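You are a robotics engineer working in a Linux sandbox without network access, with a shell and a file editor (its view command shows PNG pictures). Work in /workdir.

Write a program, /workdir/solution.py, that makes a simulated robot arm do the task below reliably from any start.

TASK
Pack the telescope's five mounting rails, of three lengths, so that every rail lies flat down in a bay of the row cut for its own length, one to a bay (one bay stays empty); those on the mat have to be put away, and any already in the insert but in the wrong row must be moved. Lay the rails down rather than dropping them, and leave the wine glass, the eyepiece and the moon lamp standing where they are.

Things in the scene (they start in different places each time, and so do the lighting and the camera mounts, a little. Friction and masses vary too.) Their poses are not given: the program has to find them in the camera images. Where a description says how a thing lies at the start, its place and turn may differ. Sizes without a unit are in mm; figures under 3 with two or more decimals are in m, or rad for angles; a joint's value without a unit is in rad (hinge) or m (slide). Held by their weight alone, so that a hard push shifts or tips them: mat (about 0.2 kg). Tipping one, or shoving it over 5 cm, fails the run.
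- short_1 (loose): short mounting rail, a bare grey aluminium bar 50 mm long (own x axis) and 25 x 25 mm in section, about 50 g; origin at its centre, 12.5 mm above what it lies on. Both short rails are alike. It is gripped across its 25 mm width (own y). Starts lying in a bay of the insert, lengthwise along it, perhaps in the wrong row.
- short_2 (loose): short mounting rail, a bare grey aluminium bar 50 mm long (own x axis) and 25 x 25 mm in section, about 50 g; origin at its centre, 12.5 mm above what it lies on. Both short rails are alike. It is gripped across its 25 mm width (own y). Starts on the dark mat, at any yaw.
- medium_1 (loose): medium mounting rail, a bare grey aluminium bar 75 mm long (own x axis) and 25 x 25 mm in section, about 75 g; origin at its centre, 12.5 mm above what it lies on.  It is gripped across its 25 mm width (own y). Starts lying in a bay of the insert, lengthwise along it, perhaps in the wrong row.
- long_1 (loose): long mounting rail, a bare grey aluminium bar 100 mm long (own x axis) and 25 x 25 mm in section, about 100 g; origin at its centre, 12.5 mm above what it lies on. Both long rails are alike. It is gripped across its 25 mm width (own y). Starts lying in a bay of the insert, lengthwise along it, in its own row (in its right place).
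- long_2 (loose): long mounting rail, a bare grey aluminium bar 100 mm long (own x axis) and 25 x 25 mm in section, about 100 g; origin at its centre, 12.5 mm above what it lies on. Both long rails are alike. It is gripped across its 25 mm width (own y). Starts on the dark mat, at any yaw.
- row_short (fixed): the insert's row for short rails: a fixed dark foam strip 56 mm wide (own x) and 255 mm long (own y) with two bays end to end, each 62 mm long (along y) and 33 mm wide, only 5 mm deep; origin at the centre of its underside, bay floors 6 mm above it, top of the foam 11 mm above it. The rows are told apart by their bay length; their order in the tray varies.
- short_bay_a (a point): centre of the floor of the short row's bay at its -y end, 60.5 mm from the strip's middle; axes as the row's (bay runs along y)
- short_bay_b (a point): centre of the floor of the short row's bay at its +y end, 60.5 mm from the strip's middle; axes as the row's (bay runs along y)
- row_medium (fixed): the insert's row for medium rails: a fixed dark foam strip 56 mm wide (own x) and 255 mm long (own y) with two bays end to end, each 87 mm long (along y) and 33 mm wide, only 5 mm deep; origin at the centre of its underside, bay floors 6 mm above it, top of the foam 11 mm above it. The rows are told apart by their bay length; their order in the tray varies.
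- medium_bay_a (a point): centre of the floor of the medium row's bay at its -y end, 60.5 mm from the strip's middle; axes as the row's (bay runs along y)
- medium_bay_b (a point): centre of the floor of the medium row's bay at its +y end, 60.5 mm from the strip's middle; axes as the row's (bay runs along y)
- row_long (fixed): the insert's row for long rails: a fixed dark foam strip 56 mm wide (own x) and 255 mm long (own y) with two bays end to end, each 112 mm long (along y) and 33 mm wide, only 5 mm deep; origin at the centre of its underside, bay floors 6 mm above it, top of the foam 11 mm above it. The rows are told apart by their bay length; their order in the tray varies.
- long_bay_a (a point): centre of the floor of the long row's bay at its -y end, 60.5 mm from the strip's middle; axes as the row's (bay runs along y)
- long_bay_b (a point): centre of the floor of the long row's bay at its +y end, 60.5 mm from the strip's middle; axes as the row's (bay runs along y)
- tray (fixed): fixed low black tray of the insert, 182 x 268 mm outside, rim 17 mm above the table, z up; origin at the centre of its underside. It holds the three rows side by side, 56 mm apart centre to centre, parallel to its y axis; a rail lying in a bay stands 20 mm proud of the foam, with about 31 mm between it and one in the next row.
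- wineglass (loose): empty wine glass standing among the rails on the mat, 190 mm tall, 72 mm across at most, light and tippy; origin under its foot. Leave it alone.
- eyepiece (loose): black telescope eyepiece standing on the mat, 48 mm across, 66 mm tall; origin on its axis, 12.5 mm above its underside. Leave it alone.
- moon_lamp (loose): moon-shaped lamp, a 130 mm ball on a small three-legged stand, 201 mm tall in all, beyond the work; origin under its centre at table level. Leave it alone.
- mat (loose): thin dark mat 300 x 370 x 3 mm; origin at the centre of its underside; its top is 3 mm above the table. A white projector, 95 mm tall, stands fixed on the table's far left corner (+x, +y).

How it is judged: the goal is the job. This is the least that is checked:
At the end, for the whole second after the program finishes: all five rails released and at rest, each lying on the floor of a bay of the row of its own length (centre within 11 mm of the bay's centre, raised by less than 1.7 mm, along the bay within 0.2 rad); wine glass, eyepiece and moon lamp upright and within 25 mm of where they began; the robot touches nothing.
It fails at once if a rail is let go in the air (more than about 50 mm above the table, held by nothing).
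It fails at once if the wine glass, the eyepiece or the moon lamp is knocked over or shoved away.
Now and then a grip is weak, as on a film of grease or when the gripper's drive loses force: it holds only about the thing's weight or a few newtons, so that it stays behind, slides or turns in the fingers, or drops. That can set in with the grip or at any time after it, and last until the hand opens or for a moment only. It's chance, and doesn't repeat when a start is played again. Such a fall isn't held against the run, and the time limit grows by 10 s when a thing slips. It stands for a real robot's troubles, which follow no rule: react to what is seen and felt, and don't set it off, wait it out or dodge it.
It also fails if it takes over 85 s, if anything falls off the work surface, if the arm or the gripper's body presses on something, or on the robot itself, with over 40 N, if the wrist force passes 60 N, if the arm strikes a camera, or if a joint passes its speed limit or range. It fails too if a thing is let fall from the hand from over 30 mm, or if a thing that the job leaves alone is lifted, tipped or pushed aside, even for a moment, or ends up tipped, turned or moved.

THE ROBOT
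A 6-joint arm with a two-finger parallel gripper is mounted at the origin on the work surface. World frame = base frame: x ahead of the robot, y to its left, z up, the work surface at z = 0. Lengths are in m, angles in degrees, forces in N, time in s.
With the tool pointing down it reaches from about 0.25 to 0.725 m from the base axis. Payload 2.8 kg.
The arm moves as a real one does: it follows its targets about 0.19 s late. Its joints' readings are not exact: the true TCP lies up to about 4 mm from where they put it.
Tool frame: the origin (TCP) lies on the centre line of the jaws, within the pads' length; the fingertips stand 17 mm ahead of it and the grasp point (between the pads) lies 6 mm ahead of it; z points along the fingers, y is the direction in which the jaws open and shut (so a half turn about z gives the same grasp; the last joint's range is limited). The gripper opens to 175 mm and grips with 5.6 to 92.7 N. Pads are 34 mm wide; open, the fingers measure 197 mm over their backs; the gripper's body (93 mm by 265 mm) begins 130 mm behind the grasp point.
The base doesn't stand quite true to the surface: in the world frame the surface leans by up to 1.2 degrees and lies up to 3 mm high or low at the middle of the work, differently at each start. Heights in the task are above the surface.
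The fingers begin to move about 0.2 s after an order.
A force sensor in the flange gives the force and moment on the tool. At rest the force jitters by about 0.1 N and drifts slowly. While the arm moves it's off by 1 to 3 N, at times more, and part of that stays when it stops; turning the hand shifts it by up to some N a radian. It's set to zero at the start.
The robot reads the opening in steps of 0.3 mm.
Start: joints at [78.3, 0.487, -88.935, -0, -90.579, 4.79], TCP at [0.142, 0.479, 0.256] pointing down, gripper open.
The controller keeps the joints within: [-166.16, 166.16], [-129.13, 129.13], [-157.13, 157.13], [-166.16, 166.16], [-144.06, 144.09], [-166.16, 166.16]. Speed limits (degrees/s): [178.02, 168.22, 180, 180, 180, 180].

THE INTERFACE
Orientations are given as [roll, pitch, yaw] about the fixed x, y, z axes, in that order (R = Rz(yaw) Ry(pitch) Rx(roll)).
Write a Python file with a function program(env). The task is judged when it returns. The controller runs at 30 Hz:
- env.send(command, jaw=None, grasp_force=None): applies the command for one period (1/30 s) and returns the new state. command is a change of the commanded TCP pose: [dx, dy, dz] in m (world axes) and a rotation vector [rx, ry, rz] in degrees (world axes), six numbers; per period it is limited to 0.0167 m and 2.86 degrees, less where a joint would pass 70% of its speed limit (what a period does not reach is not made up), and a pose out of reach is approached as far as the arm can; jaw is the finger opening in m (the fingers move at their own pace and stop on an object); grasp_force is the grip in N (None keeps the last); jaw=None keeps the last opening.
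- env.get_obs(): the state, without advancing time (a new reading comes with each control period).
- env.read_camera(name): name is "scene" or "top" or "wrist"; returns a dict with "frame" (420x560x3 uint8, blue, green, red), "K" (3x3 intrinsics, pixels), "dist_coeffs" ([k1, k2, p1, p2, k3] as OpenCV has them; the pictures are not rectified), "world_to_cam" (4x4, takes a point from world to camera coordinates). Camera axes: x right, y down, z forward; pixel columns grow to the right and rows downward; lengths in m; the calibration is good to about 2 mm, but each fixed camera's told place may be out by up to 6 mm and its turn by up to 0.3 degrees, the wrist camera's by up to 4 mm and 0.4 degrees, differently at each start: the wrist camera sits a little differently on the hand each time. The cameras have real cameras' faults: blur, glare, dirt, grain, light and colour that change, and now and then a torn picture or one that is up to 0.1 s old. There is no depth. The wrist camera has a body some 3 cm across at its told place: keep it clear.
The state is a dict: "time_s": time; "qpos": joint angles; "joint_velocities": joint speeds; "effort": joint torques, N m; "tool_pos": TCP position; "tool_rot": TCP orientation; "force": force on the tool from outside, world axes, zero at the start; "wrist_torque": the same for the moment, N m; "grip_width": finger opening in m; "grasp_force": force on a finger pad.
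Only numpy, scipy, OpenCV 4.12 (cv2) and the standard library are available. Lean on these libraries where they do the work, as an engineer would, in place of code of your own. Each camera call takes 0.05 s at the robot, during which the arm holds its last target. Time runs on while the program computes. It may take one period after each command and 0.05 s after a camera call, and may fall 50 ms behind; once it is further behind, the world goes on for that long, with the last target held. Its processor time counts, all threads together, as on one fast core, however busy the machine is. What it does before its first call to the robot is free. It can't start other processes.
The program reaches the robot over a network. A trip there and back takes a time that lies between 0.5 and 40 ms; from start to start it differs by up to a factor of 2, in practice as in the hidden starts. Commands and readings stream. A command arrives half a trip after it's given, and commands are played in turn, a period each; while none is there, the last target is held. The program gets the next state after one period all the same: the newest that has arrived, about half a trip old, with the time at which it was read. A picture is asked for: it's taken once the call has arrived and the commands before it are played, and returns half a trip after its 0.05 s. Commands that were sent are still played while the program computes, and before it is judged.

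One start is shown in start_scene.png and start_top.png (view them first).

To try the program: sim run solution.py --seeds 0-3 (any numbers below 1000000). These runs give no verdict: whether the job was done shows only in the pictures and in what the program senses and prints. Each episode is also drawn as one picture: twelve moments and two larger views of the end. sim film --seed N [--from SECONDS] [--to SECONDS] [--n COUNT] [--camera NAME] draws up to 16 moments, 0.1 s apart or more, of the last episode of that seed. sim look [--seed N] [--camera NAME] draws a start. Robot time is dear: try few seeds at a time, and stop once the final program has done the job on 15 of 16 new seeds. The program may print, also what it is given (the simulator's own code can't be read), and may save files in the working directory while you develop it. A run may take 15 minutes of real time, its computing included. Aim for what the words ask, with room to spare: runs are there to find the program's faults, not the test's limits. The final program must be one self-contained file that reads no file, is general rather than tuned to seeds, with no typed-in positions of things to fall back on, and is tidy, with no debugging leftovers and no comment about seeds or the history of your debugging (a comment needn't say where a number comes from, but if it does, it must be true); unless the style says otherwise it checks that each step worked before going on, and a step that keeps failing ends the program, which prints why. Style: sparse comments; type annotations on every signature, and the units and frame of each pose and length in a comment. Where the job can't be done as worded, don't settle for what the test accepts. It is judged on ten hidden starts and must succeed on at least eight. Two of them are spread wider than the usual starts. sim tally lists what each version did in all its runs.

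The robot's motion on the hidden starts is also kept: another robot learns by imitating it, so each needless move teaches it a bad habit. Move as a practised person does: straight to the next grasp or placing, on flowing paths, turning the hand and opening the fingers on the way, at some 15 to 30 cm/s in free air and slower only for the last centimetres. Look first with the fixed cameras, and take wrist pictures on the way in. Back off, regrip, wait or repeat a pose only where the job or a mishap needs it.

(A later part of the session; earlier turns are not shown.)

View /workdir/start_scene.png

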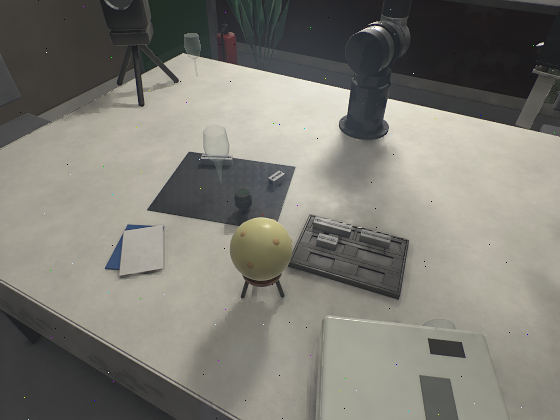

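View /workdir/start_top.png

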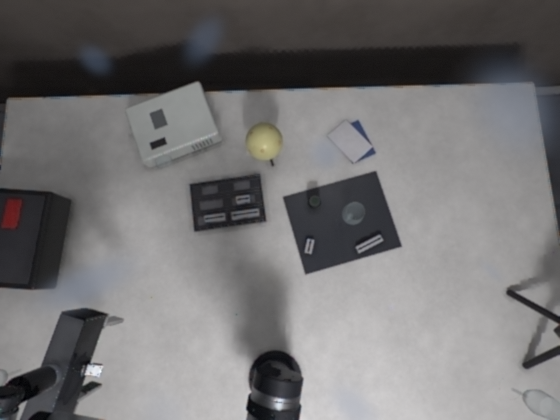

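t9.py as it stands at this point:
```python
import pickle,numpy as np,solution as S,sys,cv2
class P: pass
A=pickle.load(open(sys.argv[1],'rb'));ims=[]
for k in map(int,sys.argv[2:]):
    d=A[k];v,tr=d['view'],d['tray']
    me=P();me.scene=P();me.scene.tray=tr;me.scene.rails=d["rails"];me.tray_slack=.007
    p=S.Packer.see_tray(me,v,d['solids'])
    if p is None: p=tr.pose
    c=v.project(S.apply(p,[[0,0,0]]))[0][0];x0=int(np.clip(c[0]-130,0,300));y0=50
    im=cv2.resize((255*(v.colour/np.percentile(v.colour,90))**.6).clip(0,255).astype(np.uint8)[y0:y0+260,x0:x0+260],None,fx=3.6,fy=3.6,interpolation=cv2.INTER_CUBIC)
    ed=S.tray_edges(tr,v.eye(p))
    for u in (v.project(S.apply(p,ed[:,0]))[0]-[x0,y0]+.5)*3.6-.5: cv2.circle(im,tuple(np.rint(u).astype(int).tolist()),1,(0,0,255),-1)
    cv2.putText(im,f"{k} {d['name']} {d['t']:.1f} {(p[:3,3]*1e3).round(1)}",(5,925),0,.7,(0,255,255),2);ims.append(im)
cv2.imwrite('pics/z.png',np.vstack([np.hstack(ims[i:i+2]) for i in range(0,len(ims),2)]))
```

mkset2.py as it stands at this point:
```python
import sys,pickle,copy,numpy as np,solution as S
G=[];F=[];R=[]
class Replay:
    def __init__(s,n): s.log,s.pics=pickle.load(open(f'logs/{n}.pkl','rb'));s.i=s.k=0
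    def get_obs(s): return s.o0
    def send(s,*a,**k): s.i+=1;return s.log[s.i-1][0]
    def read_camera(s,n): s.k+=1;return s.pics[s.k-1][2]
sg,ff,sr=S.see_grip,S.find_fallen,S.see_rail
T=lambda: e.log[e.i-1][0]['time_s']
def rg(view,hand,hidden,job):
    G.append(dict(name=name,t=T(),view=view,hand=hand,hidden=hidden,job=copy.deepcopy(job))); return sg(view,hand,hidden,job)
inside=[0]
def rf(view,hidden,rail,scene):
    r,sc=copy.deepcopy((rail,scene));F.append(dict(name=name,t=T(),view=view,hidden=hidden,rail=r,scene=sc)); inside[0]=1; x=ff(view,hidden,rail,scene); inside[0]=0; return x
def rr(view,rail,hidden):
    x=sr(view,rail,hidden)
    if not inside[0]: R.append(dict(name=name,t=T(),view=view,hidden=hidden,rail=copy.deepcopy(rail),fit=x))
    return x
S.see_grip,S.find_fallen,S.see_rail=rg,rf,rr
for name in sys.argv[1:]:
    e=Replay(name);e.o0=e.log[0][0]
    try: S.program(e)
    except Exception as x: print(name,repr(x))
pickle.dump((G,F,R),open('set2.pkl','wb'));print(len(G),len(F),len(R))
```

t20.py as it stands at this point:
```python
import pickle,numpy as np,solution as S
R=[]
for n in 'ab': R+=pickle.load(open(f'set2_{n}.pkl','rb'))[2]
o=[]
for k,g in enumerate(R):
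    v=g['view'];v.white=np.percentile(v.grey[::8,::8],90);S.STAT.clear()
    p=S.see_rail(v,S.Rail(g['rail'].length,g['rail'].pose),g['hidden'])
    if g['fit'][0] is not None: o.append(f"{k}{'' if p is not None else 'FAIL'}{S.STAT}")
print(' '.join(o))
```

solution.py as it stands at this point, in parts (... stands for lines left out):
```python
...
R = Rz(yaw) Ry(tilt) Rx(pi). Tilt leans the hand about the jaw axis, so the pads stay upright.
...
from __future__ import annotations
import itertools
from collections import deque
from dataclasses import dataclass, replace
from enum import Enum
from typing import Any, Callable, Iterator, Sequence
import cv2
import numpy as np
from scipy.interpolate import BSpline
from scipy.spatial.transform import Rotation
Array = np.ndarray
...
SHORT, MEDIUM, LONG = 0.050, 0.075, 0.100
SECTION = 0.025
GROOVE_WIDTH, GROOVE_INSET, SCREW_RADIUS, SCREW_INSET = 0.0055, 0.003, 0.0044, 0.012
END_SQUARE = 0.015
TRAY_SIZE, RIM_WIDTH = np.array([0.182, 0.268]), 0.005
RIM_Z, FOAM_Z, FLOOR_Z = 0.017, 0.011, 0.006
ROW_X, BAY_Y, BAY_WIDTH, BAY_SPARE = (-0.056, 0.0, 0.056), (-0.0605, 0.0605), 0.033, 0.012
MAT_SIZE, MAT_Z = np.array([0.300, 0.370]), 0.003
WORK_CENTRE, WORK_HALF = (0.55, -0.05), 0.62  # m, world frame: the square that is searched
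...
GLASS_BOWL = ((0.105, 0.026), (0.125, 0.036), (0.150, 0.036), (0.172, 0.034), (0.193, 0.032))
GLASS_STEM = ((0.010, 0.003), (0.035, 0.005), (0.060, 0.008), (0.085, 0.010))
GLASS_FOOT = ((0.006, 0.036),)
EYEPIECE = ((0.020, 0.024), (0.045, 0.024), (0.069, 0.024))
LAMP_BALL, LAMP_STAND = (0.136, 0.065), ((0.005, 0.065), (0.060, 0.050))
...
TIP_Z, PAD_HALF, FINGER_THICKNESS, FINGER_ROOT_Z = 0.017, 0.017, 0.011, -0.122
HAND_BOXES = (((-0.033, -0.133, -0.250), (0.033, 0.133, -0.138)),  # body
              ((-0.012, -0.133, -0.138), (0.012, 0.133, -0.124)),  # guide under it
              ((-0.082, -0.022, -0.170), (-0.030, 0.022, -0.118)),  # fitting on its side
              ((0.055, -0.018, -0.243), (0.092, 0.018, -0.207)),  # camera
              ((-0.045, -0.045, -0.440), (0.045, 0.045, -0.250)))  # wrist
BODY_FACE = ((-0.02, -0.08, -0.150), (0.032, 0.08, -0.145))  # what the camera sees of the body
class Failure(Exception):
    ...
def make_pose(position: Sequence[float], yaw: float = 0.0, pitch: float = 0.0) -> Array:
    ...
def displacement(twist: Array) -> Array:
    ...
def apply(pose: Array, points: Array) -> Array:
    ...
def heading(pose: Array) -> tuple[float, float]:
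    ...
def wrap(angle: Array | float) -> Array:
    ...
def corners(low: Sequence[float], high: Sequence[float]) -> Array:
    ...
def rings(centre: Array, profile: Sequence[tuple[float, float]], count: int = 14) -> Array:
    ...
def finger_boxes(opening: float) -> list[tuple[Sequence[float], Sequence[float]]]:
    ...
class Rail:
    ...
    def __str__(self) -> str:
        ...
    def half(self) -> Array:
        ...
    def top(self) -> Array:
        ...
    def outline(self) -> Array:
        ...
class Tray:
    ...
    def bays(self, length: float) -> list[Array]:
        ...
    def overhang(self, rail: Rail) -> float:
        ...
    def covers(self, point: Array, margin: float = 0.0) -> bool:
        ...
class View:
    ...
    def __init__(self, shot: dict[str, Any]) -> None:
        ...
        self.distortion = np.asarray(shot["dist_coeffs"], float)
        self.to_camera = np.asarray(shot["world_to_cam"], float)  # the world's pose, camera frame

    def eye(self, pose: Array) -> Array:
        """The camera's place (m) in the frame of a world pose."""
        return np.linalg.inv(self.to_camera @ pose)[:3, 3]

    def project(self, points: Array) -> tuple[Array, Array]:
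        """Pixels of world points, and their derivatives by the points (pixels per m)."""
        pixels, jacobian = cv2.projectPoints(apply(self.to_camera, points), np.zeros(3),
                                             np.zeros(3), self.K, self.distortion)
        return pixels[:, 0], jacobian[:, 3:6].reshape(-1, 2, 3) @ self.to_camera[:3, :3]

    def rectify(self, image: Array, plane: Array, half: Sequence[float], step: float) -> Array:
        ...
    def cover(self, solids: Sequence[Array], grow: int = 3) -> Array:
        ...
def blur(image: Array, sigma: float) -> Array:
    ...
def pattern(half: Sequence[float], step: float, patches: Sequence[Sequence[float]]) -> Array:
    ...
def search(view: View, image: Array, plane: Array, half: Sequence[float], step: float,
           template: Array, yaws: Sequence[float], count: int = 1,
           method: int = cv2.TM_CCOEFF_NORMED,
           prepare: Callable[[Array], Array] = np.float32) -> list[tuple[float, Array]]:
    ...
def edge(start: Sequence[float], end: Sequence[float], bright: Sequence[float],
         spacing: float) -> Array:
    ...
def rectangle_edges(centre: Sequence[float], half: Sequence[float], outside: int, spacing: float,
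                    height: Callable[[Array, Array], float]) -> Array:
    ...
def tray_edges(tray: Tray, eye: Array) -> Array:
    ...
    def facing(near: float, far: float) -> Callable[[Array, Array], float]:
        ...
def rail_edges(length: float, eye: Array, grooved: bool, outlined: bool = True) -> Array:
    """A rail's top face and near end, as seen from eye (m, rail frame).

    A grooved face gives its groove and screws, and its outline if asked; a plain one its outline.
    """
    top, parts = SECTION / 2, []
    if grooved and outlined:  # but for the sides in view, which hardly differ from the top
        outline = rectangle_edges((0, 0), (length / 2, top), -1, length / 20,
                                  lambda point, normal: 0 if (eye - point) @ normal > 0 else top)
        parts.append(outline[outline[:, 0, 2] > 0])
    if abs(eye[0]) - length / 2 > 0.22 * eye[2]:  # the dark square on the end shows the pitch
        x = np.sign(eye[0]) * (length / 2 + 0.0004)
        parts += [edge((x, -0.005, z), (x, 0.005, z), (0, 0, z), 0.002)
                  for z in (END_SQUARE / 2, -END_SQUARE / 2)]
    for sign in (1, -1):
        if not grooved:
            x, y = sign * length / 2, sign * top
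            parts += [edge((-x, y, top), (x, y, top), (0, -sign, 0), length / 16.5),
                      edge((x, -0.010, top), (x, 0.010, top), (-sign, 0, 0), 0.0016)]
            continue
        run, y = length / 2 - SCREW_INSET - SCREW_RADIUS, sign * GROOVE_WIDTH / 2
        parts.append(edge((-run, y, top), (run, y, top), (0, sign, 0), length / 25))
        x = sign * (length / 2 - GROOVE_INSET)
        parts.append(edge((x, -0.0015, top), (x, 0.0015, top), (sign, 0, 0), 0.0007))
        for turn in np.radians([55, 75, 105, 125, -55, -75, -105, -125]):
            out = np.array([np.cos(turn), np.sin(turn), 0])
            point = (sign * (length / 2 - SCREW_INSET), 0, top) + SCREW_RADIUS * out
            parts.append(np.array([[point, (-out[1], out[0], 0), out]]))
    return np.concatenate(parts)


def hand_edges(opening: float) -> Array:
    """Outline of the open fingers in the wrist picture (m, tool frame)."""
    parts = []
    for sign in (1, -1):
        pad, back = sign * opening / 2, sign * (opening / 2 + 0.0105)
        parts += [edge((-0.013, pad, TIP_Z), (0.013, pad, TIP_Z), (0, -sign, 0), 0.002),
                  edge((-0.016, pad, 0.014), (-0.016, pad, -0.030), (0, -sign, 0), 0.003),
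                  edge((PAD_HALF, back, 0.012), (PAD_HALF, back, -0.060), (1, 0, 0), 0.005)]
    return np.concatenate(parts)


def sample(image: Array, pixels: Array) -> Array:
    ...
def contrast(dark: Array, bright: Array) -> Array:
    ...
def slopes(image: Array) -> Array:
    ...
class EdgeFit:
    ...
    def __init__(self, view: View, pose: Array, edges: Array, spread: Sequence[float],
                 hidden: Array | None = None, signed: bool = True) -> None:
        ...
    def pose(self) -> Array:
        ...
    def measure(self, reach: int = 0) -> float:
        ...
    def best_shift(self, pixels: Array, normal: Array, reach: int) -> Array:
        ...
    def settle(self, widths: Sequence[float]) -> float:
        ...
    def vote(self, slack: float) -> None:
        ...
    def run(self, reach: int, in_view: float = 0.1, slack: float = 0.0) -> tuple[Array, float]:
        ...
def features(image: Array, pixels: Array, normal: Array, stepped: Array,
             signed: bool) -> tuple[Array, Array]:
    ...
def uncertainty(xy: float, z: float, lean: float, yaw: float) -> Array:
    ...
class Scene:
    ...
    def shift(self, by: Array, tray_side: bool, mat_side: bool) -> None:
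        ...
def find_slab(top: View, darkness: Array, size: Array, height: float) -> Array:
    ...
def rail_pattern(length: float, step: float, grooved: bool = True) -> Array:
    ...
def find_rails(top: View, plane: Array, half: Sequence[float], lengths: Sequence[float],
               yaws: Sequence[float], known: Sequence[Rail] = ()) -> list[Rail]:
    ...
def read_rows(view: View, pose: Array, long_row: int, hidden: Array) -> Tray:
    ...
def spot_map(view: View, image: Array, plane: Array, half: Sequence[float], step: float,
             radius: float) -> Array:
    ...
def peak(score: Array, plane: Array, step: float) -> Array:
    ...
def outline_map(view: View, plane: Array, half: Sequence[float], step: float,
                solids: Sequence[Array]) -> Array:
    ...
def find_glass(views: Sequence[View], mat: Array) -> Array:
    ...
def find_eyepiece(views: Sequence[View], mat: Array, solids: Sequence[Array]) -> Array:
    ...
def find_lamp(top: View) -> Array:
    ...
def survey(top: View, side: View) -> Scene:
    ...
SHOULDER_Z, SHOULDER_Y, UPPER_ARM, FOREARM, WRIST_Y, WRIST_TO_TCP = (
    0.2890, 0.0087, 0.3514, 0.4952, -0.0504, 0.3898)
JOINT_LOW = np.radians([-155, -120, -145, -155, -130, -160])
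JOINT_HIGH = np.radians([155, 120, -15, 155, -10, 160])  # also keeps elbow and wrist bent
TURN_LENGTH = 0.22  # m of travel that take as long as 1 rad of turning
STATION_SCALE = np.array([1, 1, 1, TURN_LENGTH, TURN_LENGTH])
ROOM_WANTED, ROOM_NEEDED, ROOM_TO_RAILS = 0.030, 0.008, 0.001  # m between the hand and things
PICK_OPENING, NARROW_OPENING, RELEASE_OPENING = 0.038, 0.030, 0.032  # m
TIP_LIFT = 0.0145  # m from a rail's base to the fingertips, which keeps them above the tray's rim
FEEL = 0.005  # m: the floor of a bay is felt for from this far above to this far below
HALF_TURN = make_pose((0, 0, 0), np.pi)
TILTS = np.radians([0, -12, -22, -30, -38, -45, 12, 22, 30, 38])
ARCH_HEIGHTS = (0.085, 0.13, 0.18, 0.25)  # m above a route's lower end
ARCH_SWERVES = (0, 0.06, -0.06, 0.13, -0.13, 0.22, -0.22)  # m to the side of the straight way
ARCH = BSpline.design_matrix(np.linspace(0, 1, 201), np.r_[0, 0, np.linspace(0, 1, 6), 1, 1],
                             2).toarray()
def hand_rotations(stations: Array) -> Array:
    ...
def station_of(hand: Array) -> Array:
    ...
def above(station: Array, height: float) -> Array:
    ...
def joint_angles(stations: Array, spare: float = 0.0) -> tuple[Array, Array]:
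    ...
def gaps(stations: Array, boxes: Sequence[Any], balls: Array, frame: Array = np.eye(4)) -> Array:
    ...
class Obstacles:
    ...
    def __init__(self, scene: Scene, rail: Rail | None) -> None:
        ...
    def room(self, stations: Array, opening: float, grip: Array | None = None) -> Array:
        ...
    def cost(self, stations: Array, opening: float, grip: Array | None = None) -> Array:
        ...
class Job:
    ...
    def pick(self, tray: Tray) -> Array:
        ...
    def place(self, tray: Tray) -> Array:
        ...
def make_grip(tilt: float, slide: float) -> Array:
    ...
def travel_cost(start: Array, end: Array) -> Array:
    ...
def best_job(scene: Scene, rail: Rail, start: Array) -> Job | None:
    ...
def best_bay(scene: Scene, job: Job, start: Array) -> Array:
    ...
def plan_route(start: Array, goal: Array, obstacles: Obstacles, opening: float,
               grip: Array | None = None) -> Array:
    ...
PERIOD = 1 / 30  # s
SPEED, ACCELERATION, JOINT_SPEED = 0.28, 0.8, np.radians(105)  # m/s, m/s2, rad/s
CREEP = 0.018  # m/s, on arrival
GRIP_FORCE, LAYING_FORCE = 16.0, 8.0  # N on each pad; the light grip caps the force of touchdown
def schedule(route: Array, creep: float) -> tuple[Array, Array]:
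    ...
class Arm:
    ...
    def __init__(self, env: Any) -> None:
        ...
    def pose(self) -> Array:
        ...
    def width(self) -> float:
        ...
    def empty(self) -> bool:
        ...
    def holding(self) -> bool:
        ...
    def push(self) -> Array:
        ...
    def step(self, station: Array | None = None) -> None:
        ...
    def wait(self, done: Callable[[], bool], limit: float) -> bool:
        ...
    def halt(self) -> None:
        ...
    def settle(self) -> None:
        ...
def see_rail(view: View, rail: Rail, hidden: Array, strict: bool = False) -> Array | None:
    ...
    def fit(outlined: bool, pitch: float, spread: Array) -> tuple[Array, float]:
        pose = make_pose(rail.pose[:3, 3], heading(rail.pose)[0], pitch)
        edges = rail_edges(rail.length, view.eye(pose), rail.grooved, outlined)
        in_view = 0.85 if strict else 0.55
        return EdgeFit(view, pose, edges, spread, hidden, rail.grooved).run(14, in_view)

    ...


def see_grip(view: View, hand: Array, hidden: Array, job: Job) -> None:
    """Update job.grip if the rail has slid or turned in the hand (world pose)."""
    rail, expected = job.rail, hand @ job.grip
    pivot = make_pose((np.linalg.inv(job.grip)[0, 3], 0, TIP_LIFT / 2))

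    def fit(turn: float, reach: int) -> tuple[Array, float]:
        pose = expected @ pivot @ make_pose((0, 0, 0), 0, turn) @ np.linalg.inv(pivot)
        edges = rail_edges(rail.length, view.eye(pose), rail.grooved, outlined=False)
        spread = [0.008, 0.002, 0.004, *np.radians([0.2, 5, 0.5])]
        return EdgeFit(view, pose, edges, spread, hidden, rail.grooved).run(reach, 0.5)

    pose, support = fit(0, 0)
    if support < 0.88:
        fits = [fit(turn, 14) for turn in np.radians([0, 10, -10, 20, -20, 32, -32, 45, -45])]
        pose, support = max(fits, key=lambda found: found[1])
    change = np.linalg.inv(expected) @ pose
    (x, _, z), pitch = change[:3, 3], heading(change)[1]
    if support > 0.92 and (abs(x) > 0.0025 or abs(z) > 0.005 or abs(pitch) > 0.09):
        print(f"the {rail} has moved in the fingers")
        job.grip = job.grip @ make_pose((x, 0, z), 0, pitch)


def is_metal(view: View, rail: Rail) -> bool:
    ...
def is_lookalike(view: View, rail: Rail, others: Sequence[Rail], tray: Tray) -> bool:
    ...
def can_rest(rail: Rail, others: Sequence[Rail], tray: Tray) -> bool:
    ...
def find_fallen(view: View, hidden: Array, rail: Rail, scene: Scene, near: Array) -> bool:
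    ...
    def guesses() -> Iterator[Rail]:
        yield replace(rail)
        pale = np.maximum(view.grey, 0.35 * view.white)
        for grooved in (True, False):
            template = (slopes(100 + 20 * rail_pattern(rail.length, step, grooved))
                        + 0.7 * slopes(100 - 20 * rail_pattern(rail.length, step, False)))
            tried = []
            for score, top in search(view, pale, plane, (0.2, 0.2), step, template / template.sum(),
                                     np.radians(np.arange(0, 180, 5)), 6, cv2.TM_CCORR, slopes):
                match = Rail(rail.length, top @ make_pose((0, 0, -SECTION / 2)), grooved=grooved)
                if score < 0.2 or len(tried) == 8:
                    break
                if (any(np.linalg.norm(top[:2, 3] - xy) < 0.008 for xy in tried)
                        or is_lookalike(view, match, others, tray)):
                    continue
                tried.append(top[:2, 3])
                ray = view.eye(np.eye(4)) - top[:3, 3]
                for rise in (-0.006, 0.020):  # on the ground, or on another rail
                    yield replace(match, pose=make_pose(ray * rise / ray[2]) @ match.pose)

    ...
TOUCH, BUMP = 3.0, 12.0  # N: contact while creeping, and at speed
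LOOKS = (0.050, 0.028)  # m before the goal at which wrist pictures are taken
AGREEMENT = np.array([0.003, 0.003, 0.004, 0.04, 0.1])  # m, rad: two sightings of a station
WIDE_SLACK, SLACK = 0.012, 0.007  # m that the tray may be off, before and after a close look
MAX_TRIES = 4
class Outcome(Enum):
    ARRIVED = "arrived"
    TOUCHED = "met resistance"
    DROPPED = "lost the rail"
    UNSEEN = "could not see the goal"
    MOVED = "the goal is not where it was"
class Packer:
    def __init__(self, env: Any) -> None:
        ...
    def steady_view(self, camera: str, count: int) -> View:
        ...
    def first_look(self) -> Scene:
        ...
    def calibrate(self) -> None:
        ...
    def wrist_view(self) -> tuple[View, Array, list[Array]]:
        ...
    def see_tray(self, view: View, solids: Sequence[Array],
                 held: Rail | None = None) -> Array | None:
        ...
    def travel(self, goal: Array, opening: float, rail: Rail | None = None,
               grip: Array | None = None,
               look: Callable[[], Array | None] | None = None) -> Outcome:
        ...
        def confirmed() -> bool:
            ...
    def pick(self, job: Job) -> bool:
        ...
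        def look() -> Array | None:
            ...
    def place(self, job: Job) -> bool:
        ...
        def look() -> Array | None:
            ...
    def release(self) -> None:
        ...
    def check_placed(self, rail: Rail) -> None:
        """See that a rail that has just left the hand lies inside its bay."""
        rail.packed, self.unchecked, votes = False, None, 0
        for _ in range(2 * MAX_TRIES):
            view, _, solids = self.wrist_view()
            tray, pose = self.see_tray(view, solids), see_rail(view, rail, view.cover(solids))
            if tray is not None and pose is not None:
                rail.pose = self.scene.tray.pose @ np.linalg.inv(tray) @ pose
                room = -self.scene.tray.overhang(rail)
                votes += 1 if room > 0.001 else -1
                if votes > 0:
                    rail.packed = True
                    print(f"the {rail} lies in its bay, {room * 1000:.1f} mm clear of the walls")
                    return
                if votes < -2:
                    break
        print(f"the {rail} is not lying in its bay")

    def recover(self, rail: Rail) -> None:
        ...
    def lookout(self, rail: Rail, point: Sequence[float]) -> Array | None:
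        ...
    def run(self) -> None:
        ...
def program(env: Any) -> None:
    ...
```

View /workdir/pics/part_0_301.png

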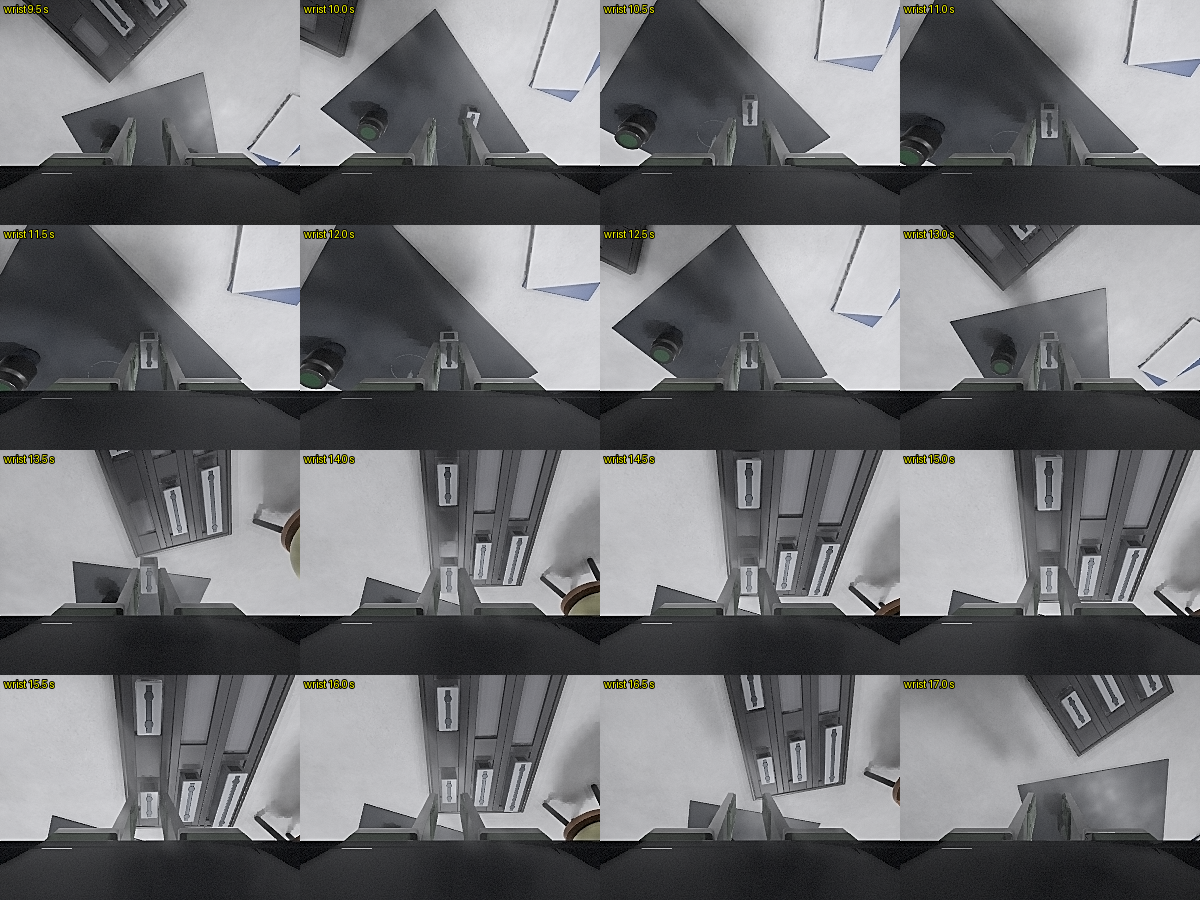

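```bash
cd /workdir && cat >> tail.py <<'E'
_sg=see_grip
def see_grip(view,hand,hidden,job):
    g=job.grip.copy();_sg(view,hand,hidden,job);DEBUG('   grip',SUP[0],_show(np.linalg.inv(g)@job.grip))
_tv=Packer.travel
def tv(self,goal,*a,**k):
    DEBUG('go',goal*[1e3,1e3,1e3,57.3,57.3]);o=_tv(self,goal,*a,**k);DEBUG(o.value,self.arm.pose[:3,3]*1e3);return o
Packer.travel=tv
_oh=Tray.overhang
def oh(self,rail):
    o=_oh(self,rail);DEBUG('   overhang',round(o*1e3,1),_show(np.linalg.inv(self.pose)@rail.pose));return o
Tray.overhang=oh
def DEBUG(*a): pass
E
cat solution.py tail.py > dbg.py; sim run dbg.py --seeds 301 2>&1 | cut -c1-150
```

```text
seed 301: ran (33.37 s, 0.24 s of it while the program computed)
  peaks (forces smoothed over 0.04 s; joint_speed as a share of its limit): {'wrist_N': 17.39, 'joint_speed': 0.54}
  printed:
    log 76647
    0.0    overhang -3.5 [ 55.5 -63.   18.5  90.    0. ]
    0.0    overhang -3.5 [  0.5 -61.5  18.5  90.    0. ]
    0.0    overhang 106.9 [54.5 60.  18.5 89.   0. ]
    0.0 go [661.8 190.2  37.5 103.9  -0. ]
    3.3    rail [665.1 199.9  13.9 104.9  -0. ] 1.0
    3.6    rail [661.9 201.4  16.4 104.7  -0. ] 1.0
    3.6    rail [661.9 201.3  16.2 104.7  -0. ] 1.0
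    4.4 arrived [662.1 201.4  40. ]
    4.7 go [554.9 173.5  36.2 104.9  -0. ]
    5.9    grip 1.0 [ 0.  0.  0.  0. -0.]
    5.9    tray [624.6 128.7  -2.7  15.    0. ] 0.73 z 112
    6.2    grip 1.0 [ 0.  0.  0.  0. -0.]
    6.2    tray [625.1 128.5  -2.3  15.    0. ] 0.76 z 81
    7.3 met resistance [555.4 173.2  37.6]
    7.6 go [ 640.9 -272.3   37.4   34.9   22. ]
    8.2    tray [625.  128.4  -2.5  15.    0. ] 0.8 z 63
    8.2    rail [555.8 172.8  17.3 105.1  -0. ] 1.0
    8.2    overhang -3.4 [-55.4  60.8  19.8  90.1  -0. ]
    the 50 mm rail lies in its bay, 3.4 mm clear of the walls
    10.3    rail [ 636.2 -276.4    8.8   35.3   -0.1] 0.95
    10.6    rail [ 636.  -276.6    8.8   35.2    0. ] 1.0
    11.3 arrived [ 641.2 -272.8   38.1]
    11.6 go [585.1  61.6  41.3 105.   22. ]
    the 50 mm rail has moved in the fingers
    13.9    grip 1.0 [ 5.   0.   6.3  0.  -2. ]
    13.9    tray [623.7 130.3  -2.6  15.   -0. ] 0.65 z 109
    14.2    grip 1.0 [-0.  0.  0.  0. -0.]
    14.2    tray [624.7 127.6  -2.4  14.9  -0. ] 0.69 z 86
    15.1 met resistance [585.8  57.   43.2]
    15.4 go [ 455.6 -370.4   33.   -12.2  -22. ]
    15.9    tray [624.8 127.8  -1.5  14.7  -0. ] 0.64 z 64
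    15.9    rail [588.9  46.5  13.5 104.9   0. ] 0.93
    15.9    overhang 3.2 [-55.3 -69.6  15.   90.3   0. ]
    15.9    tray [624.8 127.7  -1.9  14.6  -0. ] 0.63 z 64
    15.9    rail [588.9  46.1  13.1 104.9  -0. ] 0.91
    15.9    overhang 3.4 [-55.3 -69.9  15.   90.2  -0. ]
    15.9    tray [624.2 130.   -1.5  14.7  -0. ] 0.66 z 64
    15.9    rail [589.   45.4  11.7 104.6  -0. ] 0.95
    15.9    overhang 6.4 [-55.4 -72.8  13.2  89.9   0. ]
    the 50 mm rail is not lying in its bay
    18.7    rail [ 454.4 -368.    14.8  -12.8    0. ] 1.0
    19.0    rail [ 454.4 -368.3   13.6  -12.6    0. ] 1.0
    19.7 arrived [ 454.4 -368.    42.9]
    20.0 go [663.3 200.4  41.2 -75.1 -22. ]
    23.5    grip 1.0 [-0.  0.  0.  0. -0.]
    23.5    tray [624.3 129.1  -3.2  15.3  -0. ] 0.68 z 110
    23.8    grip 1.0 [-0.  0.  0.  0. -0.]
    23.8    tray [623.6 130.   -3.4  15.2  -0. ] 0.78 z 87
    24.8 met resistance [662.4 203.1  42.7]
    25.1 go [588.8  45.4  28.9 -75.2   0. ]
    25.6    tray [623.3 127.8  -2.7  15.6   0. ] 0.59 z 67
    25.6    rail [662.5 204.6  21.8 -74.8  -0. ] 1.0
    25.6    overhang -1.3 [ 58.4  63.4  24.5 -90.4  -0. ]
    the 100 mm rail lies in its bay, 1.3 mm clear of the walls
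    26.6    rail [587.8  53.6  14.8 104.5  -0. ] 0.96
    26.9    rail [587.9  53.1  16.2 104.9  -0. ] 1.0
    27.6 arrived [588.   53.3  40.5]
    27.9 go [585.4  57.2  35.1 -74.8   0. ]
    28.9    grip 1.0 [ 0.  0.  0.  0. -0.]
    28.9    tray [624.7 128.9  -3.7  15.1   0. ] 0.73 z 111
    29.2    grip 1.0 [ 0.  0.  0.  0. -0.]
    29.2    tray [624.4 128.7  -3.7  15.2   0. ] 0.71 z 80
    30.3 met resistance [586.4  56.2  36. ]
    30.6 go [586.4  56.2 126.1 -74.8   0. ]
    31.1    tray [624.2 128.5  -3.9  15.3   0. ] 0.67 z 60
    31.1    rail [586.6  56.2  15.2 105.2  -0. ] 1.0
    31.1    overhang -3.3 [-55.4 -59.8  19.1  90.   -0. ]
    the 50 mm rail lies in its bay, 3.3 mm clear of the walls
    32.0 arrived [586.5  56.2 122.1]
    all five rails lie in bays of their own rows
seed 301 drawn, picture: /workdir/pics/film_40_301.png
1 run
```

```bash
cd /workdir && sed -i 's/R.append(dict(name=name,t=T(),view=view,hidden=hidden,rail=copy.deepcopy(rail),fit=x))/R.append(dict(name=name,t=T(),view=view,hidden=hidden,rail=copy.deepcopy(rail),fit=(copy.deepcopy(x),0)))/; s/def rr(view,rail,hidden):/def rr(view,rail,hidden,**k):/; s/x=sr(view,rail,hidden)/x=sr(view,rail,hidden,**k)/; s/def rf(view,hidden,rail,scene):/def rf(view,hidden,rail,scene,near):/; s/x=ff(view,hidden,rail,scene)/x=ff(view,hidden,rail,scene,near)/' mkset2.py && python3 mkset2.py 76647 && cp set2.pkl set2_c.pkl && cat > t22.py <<'E'
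import pickle,numpy as np,cv2,solution as S,copy
np.set_printoptions(precision=1,suppress=True,linewidth=160)
G,F,R=pickle.load(open('set2_c.pkl','rb'))
run=S.EdgeFit.run;ims=[]
def r(self,*a):
    p,s=run(self,*a);c=np.linalg.inv(self.start)@p;print('  ',len(self.edges),round(s,2),np.r_[c[:3,3]*1e3,np.degrees(S.heading(c))],self.twist[6])
    v=self.view;im=cv2.resize((255*(v.colour/np.percentile(v.colour,98))**1).clip(0,255).astype(np.uint8),None,fx=7,fy=7,interpolation=2)
    for pose,col in ((self.start,(0,200,0)),(p,(0,0,255))):
        P=v.project(S.apply(pose,self.edges[:,0]))[0]
        for q in P: cv2.circle(im,tuple(np.int32(q*7+3)),2,col,-1)
    c=np.int32(P.mean(0)*7);im=cv2.getRectSubPix(im,(360,700),(float(c[0]),float(c[1])));cv2.putText(im,f'{s:.2f}',(2,20),0,.7,(0,255,0),2);ims.append(im)
    return p,s
S.EdgeFit.run=r
for g in R:
    if 10.5<g['t']<11: S.see_rail(g['view'],g['rail'],g['hidden'])
for g in G:
    if 13<g['t']<15: S.see_grip(g['view'],g['hand'],g['hidden'],copy.deepcopy(g['job']))
for g in R:
    if 15<g['t']<16: S.see_rail(g['view'],g['rail'],g['hidden'])
cv2.imwrite('pics/z.png',np.hstack(ims[:2]+ims[-4:-1]))
E
python3 t22.py
```

View /workdir/pics/z.png

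```text
the 50 mm rail lies in its bay, 3.4 mm clear of the walls
the 50 mm rail has moved in the fingers
the 50 mm rail is not lying in its bay
the 100 mm rail lies in its bay, 1.3 mm clear of the walls
the 50 mm rail lies in its bay, 3.4 mm clear of the walls
all five rails lie in bays of their own rows
8 0 15
   94 1.0 [-0.4 -0.7 -4.3  0.3  0. ] 0.06658356142692702
   50 1.0 [ 4.9 -0.   6.3 -0.  -2. ] -0.30800815086504685
the 50 mm rail has moved in the fingers
   50 1.0 [ 2.1 -0.1  2.5 -0.  -0.5] -0.2181350621876339
   94 0.93 [-8.7 -0.6 -2.5  0.   0. ] -0.36347476206527807
   94 0.91 [ 0.1  0.2  0.5 -0.3 -0. ] -0.38185978888512545
   94 0.95 [-0.2  0.3 -0.7 -0.6  0. ] -0.3549190584942472
```

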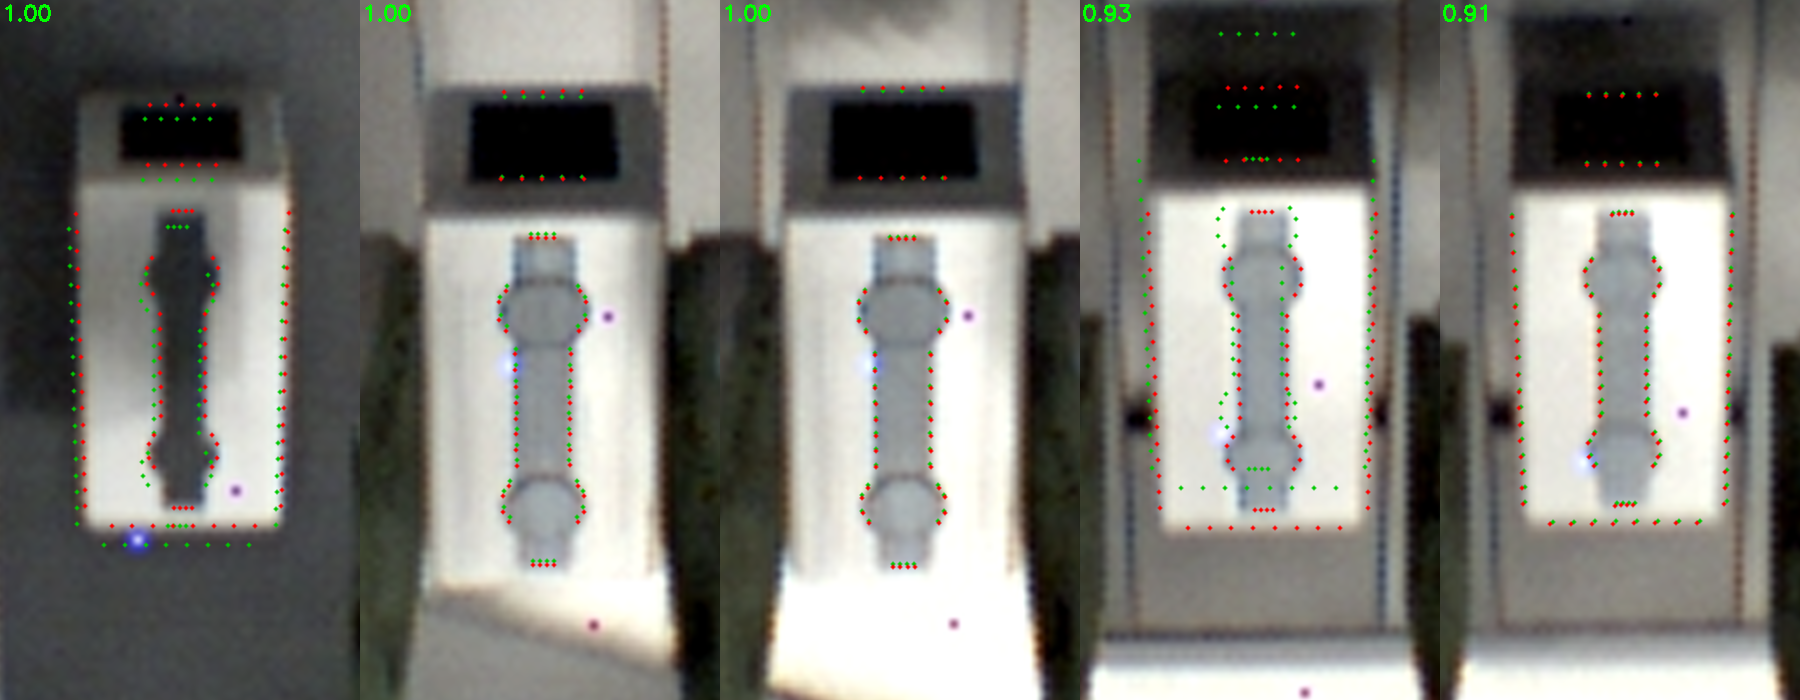

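```bash
cd /workdir && python3 - <<'E'
s=open('solution.py').read()
def rep(a,b):
    global s
    assert s.count(a)==1,a
    s=s.replace(a,b)
rep('''    """A rail's top face and near end, as seen from eye (m, rail frame).''','''    """A rail's top face, as seen from eye (m, rail frame).''')
rep('''    if abs(eye[0]) - length / 2 > 0.22 * eye[2]:  # the dark square on the end shows the pitch
        x = np.sign(eye[0]) * (length / 2 + 0.0004)
        parts += [edge((x, -0.005, z), (x, 0.005, z), (0, 0, z), 0.002)
                  for z in (END_SQUARE / 2, -END_SQUARE / 2)]
''','')
rep('''def hand_edges(''','''def end_edges(length: float, eye: Array) -> Array:
    """The dark square on a rail's end, if it shows from eye (m, rail frame).

    It tells the rail's pitch, but is easily mixed up with the edges of the end itself.
    """
    if abs(eye[0]) - length / 2 < 0.22 * eye[2]:
        return np.empty((0, 3, 3))
    x = np.sign(eye[0]) * (length / 2 + 0.0004)
    return np.concatenate([edge((x, -0.005, z), (x, 0.005, z), (0, 0, z), 0.002)
                           for z in (END_SQUARE / 2, -END_SQUARE / 2)])


def hand_edges(''')
rep('''        in_view = 0.85 if strict else 0.55
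''','''        if rail.propped or not rail.grooved:
            edges = np.concatenate([edges, end_edges(rail.length, view.eye(pose))])
        in_view = 0.85 if strict else 0.55
''')
a=s.index('    def fit(turn: float, reach: int)');b=s.index('    change = np.linalg.inv(expected)')
s=s[:a]+'''    def fit(turn: float, free: bool) -> tuple[Array, float]:
        pose = expected @ pivot @ make_pose((0, 0, 0), 0, turn) @ np.linalg.inv(pivot)
        edges = rail_edges(rail.length, view.eye(pose), rail.grooved, outlined=False)
        spread = [0.0003, 0.001, 0.0003, *np.radians([0.2, 0.3, 0.5])]
        if free:
            edges = np.concatenate([edges, end_edges(rail.length, view.eye(pose))])
            spread = [0.008, 0.002, 0.004, *np.radians([0.2, 5, 0.5])]
        return EdgeFit(view, pose, edges, spread, hidden, rail.grooved).run(14 * free, 0.5)

    if fit(0, False)[1] > 0.85:
        return
    fits = [fit(turn, True) for turn in np.radians([0, 10, -10, 20, -20, 32, -32, 45, -45])]
    pose, support = max(fits, key=lambda found: found[1])
'''+s[b:]
rep('''    def project(self''','''    def raised(self, pose: Array, rise: float) -> Array:
        """A world pose moved along its line of sight until it is rise m higher."""
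        ray = self.eye(np.eye(4)) - pose[:3, 3]
        return make_pose(ray * rise / ray[2]) @ pose

    def project(self''')
rep('''                ray = view.eye(np.eye(4)) - top[:3, 3]
''','')
rep('pose=make_pose(ray * rise / ray[2]) @ match.pose)','pose=view.raised(match.pose, rise))')
rep('''                rail.pose = self.scene.tray.pose @ np.linalg.inv(tray) @ pose
''','''                # Range is the least sure part of both sightings, so take it from the bay's depth.
                pose = view.raised(pose, tray[2, 3] + FLOOR_Z + SECTION / 2 - pose[2, 3])
                rail.pose = self.scene.tray.pose @ np.linalg.inv(tray) @ pose
''')
open('solution.py','w').write(s)
E
cat > t23.py <<'E'
import pickle,numpy as np,cv2,solution as S,copy,io,contextlib
np.set_printoptions(precision=1,suppress=True,linewidth=160)
show=lambda p:np.r_[p[:3,3]*1e3,np.degrees(S.heading(p))]
G=[];R=[]
for n in 'abc':
    g,f,r=pickle.load(open(f'set2_{n}.pkl','rb'));G+=g;R+=r
run=S.EdgeFit.run;sup=[]
def rr(s,*a): p,q=run(s,*a);sup.append(q);return p,q
S.EdgeFit.run=rr
for k,g in enumerate(G):
    out=[]
    for dx,dz,dp in((0,0,0),(1.5,0,0),(4,0,0),(-7,3,0),(0,3,12),(2,0,-25)):
        j=g['job'];job=S.Job(S.Rail(j.rail.length,j.rail.pose),j.grip,j.bay);true=job.grip.copy();job.grip=true@S.make_pose((dx/1e3,0,dz/1e3),0,np.radians(dp));g0=job.grip;sup.clear()
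        with contextlib.redirect_stdout(io.StringIO()): S.see_grip(g['view'],g['hand'],g['hidden'],job)
        out.append((f'same {sup[0]:.2f}' if job.grip is g0 else str(show(np.linalg.inv(true)@job.grip)[[0,2,4]])).ljust(20))
    if k%2==0 or not out[0].startswith('same 1'): print(k,g['name'],job.rail,*out)
for g in R:
    if g['name']=='76647':
        p=S.see_rail(g['view'],S.Rail(g['rail'].length,g['rail'].pose),g['hidden']);print(round(g['t'],1),show(p),show(g['fit'][0]),round(sup[-1],2))
E
export OMP_NUM_THREADS=1 OPENBLAS_NUM_THREADS=1; python3 t23.py
```

```text
0 174d1 50 mm rail same 1.00            same 0.53            [-0.8  1.9  1. ]     [ 0.2  4.3 -0.3]     [-2.1  0.   5.4]     [ 0.3  4.5 -0.5]    
2 174d1 75 mm rail same 1.00            same 0.83            [ 0.2  1.5 -0.4]     [ 0.4  1.8 -0.6]     [ 0.5  2.  -0.6]     [ 0.3  1.9 -0.6]    
4 174d1 50 mm rail same 1.00            same 0.93            [ 0.1 -0.9  0.2]     [-0.5  0.9  2.3]     [-0.9  1.6  3.6]     [  2.8   0.2 -14.9] 
6 174d1 100 mm rail same 0.73            same 0.73            same 0.59            [ -7.1  -3.7 -10.8]  same 0.57            [ -7.2  -4.1 -10.9] 
7 174d1 100 mm rail same 0.79            same 0.71            [ -7.1  -3.  -10.3]  [ -7.1  -3.5 -10.8]  same 0.61            [ -7.2  -3.7 -10.8] 
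8 174d1 100 mm rail same 1.00            same 0.91            [-0.8 -1.  -0.2]     [-0.7 -0.8 -0.2]     [-0.6 -0.6 -0.2]     [-0.7 -0.7 -0.3]    
10 4d030 50 mm rail same 1.00            same 0.85            [ 0.1  1.  -0.5]     [0.  1.4 0.1]        [-1.3 -1.2  4. ]     [ 0.   1.3 -0.2]    
12 4d030 100 mm rail same 1.00            same 0.93            [ 0.2  0.7 -0.8]     [ 0.6  1.9 -1.7]     [-0.5 -0.5 -0.6]     [ 0.9  2.6 -2.5]    
14 4d030 50 mm rail same 0.93            [-3.2  0.9 11. ]     [-3.1  1.  10.9]     [-2.6  2.  10.3]     [-2.8  2.  11.3]     [-2.1  2.8  8.5]    
15 4d030 50 mm rail same 0.90            [ 1.4 -6.6 -5.9]     [ 1.4 -6.5 -5.9]     [ 1.8 -4.5 -7.5]     [-3.2 -1.  18.7]     [  2.7  -1.7 -14.8] 
16 4d030 50 mm rail same 1.00            same 0.80            [-0.5 -2.4  3. ]     [-1.6  0.6  5.2]     [-1.9  1.3  6.2]     [  5.2  -0.4 -28.5] 
18 4d030 50 mm rail same 1.00            same 1.00            [ 0.4  0.6 -0.4]     [-1.1 -2.   1.9]     [ 1.1  2.3 -1. ]     [-1.2 -2.3  1.3]    
20 b00fe 50 mm rail same 1.00            same 0.78            [-0.1  1.2 -0.5]     [ 0.6  3.1 -0.4]     [-1.4 -1.   3.8]     [ 0.5  2.7 -0.9]    
22 b00fe 100 mm rail same 1.00            same 0.80            [-0.4  0.3 -0.6]     [ 0.1  1.6 -1.6]     [ 0.2  1.8 -1.6]     [ 0.3  2.3 -2.3]    
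24 b00fe 50 mm rail same 1.00            same 0.90            [-0.1  0.7  0.2]     [ 0.2  1.4 -0. ]     [-0.8 -0.9  2.5]     [ 0.5  2.5 -0.3]    
25 ec920 50 mm rail same 0.80            [-1.6  1.3  0.8]     [-1.5  1.5  0.6]     [-0.4  4.2 -0.1]     [-2.9 -0.7  4.9]     [-0.4  4.1 -0.7]    
26 ec920 50 mm rail same 0.80            [-1.5  1.4  0.5]     [-1.4  1.6  0.3]     [-0.5  4.  -0.2]     [-2.7 -0.6  4.4]     [-2.3  3.  -0.8]    
28 ec920 100 mm rail same 1.00            same 1.00            [ 0.5  0.2 -1.7]     [ 0.3  1.3 -0.7]     same 0.79            [  1.3   2.6 -12.9] 
30 ec920 50 mm rail same 1.00            same 0.88            [-0.2 -0.9 -1.8]     [ 0.2  0.4 -2.4]     [-3.4 -2.8 12.6]     [ 1.   2.1 -4.8]    
31 b3ca9 50 mm rail same 0.97            same 0.53            [-0.8  2.1  1.5]     [-0.3  3.3  0.7]     [-0.2  3.7  0.7]     [ 0.  4. -0.]       
32 b3ca9 50 mm rail same 0.97            same 0.53            [-0.6  2.1  0.9]     [-0.1  3.4  0.2]     [-0.   3.7  0.1]     [-0.   3.7 -0.1]    
34 b3ca9 100 mm rail same 1.00            same 1.00            [ 0.7 -0.3 -0.2]     [-0.6  1.8 -0. ]     [-0.9  1.7  0.5]     [ 0.9  0.4 -1. ]    
36 b3ca9 50 mm rail same 1.00            same 1.00            [ 0.4  0.1 -0.4]     [ 1.   0.8 -1.2]     [-0.4 -0.8  1.4]     [ 1.7  2.1 -2.1]    
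38 b3ca9 50 mm rail same 1.00            same 1.00            [ 0.3 -0.1 -0.3]     [ 0.9  0.6 -1.2]     [ 1.3  1.6 -1.3]     [ 1.6  2.1 -1.7]    
40 7cc20 50 mm rail same 1.00            same 0.80            [-0.   1.1 -0.4]     [ 0.   1.5 -0.5]     [-1.8 -1.2  5. ]     [-0.3  0.3 -1.5]    
42 7cc20 75 mm rail same 1.00            same 0.85            [-0.4  0.7  0.6]     [ 0.1  1.9 -0.1]     [ 0.2  2.2 -0.1]     [ 0.2  2.  -1. ]    
44 7cc20 100 mm rail same 1.00            same 0.95            [ 0.   0.1 -0.1]     [-1.6  3.4  1.8]     [-2.7  6.   3.1]     [ 1.4 -2.8 -1.8]    
46 7cc20 50 mm rail same 1.00            same 1.00            [ 0.3 -0.3  0.1]     [-0.5  1.1  0.6]     [-0.2  1.6  1.1]     [ 2.2 -2.7 -2.8]    
48 76647 50 mm rail same 1.00            same 0.85            [ 0.1  1.2 -0.4]     [ 0.1  1.3 -0.5]     [-1.3 -1.2  4. ]     [-0.7  1.1 -1.5]    
50 76647 50 mm rail same 1.00            same 0.90            [ 4.9  6.3 -1.9]     [ 5.2  6.7 -2.1]     [ 5.3  5.2 -1.5]     [ 5.8  7.5 -2.6]    
52 76647 100 mm rail same 1.00            same 0.90            [-0.6  2.3  5.3]     [-0.9  2.6  1.8]     same 0.92            [  1.    1.3 -12.8] 
54 76647 50 mm rail same 1.00            same 1.00            [ 0.3 -0.1 -0.6]     [-1.   2.9  1.2]     [0.5 1.7 0.4]        [  6.7  -2.3 -29. ] 
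3.3 [665.1 199.9  13.8 104.9  -0. ] [665.1 199.9  13.8 104.9  -0. ] 1.0
3.6 [661.9 201.4  16.5 104.7  -0. ] [661.9 201.4  16.5 104.7  -0. ] 1.0
3.6 [661.9 201.3  16.2 104.8  -0. ] [661.9 201.3  16.2 104.8  -0. ] 1.0
8.2 [555.8 172.8  17.2 105.1  -0. ] [555.8 172.8  17.2 105.1  -0. ] 1.0
10.3 [ 636.3 -276.3    8.9   35.3   -0.1] [ 636.2 -276.4    8.8   35.3   -0.1] 1.0
10.6 [ 636.2 -276.4    9.2   35.1   -0. ] [ 636.1 -276.6    8.9   35.2    0. ] 1.0
15.9 [589.2  45.1  12.1 104.9   0. ] [588.9  46.5  13.5 104.9   0. ] 1.0
15.9 [589.4  44.3  11.  104.9   0. ] [588.9  46.1  13.1 104.9  -0. ] 0.96
15.9 [589.2  44.6  10.7 104.6   0. ] [589.   45.6  11.9 104.6   0. ] 1.0
18.7 [ 454.4 -368.    14.8  -12.8    0. ] [ 454.4 -368.    14.8  -12.8    0. ] 1.0
19.0 [ 454.4 -368.3   13.6  -12.6    0. ] [ 454.4 -368.3   13.6  -12.6    0. ] 1.0
25.6 [662.5 204.6  21.8 -74.8  -0. ] [662.5 204.6  21.8 -74.8  -0. ] 1.0
26.6 [587.8  53.6  14.9 104.6  -0. ] [587.8  53.6  14.9 104.6  -0. ] 0.96
26.9 [587.9  53.1  16.2 104.9  -0. ] [587.9  53.1  16.2 104.9  -0. ] 1.0
31.1 [586.6  56.2  15.2 105.2  -0. ] [586.6  56.2  15.2 105.2  -0. ] 1.0
```

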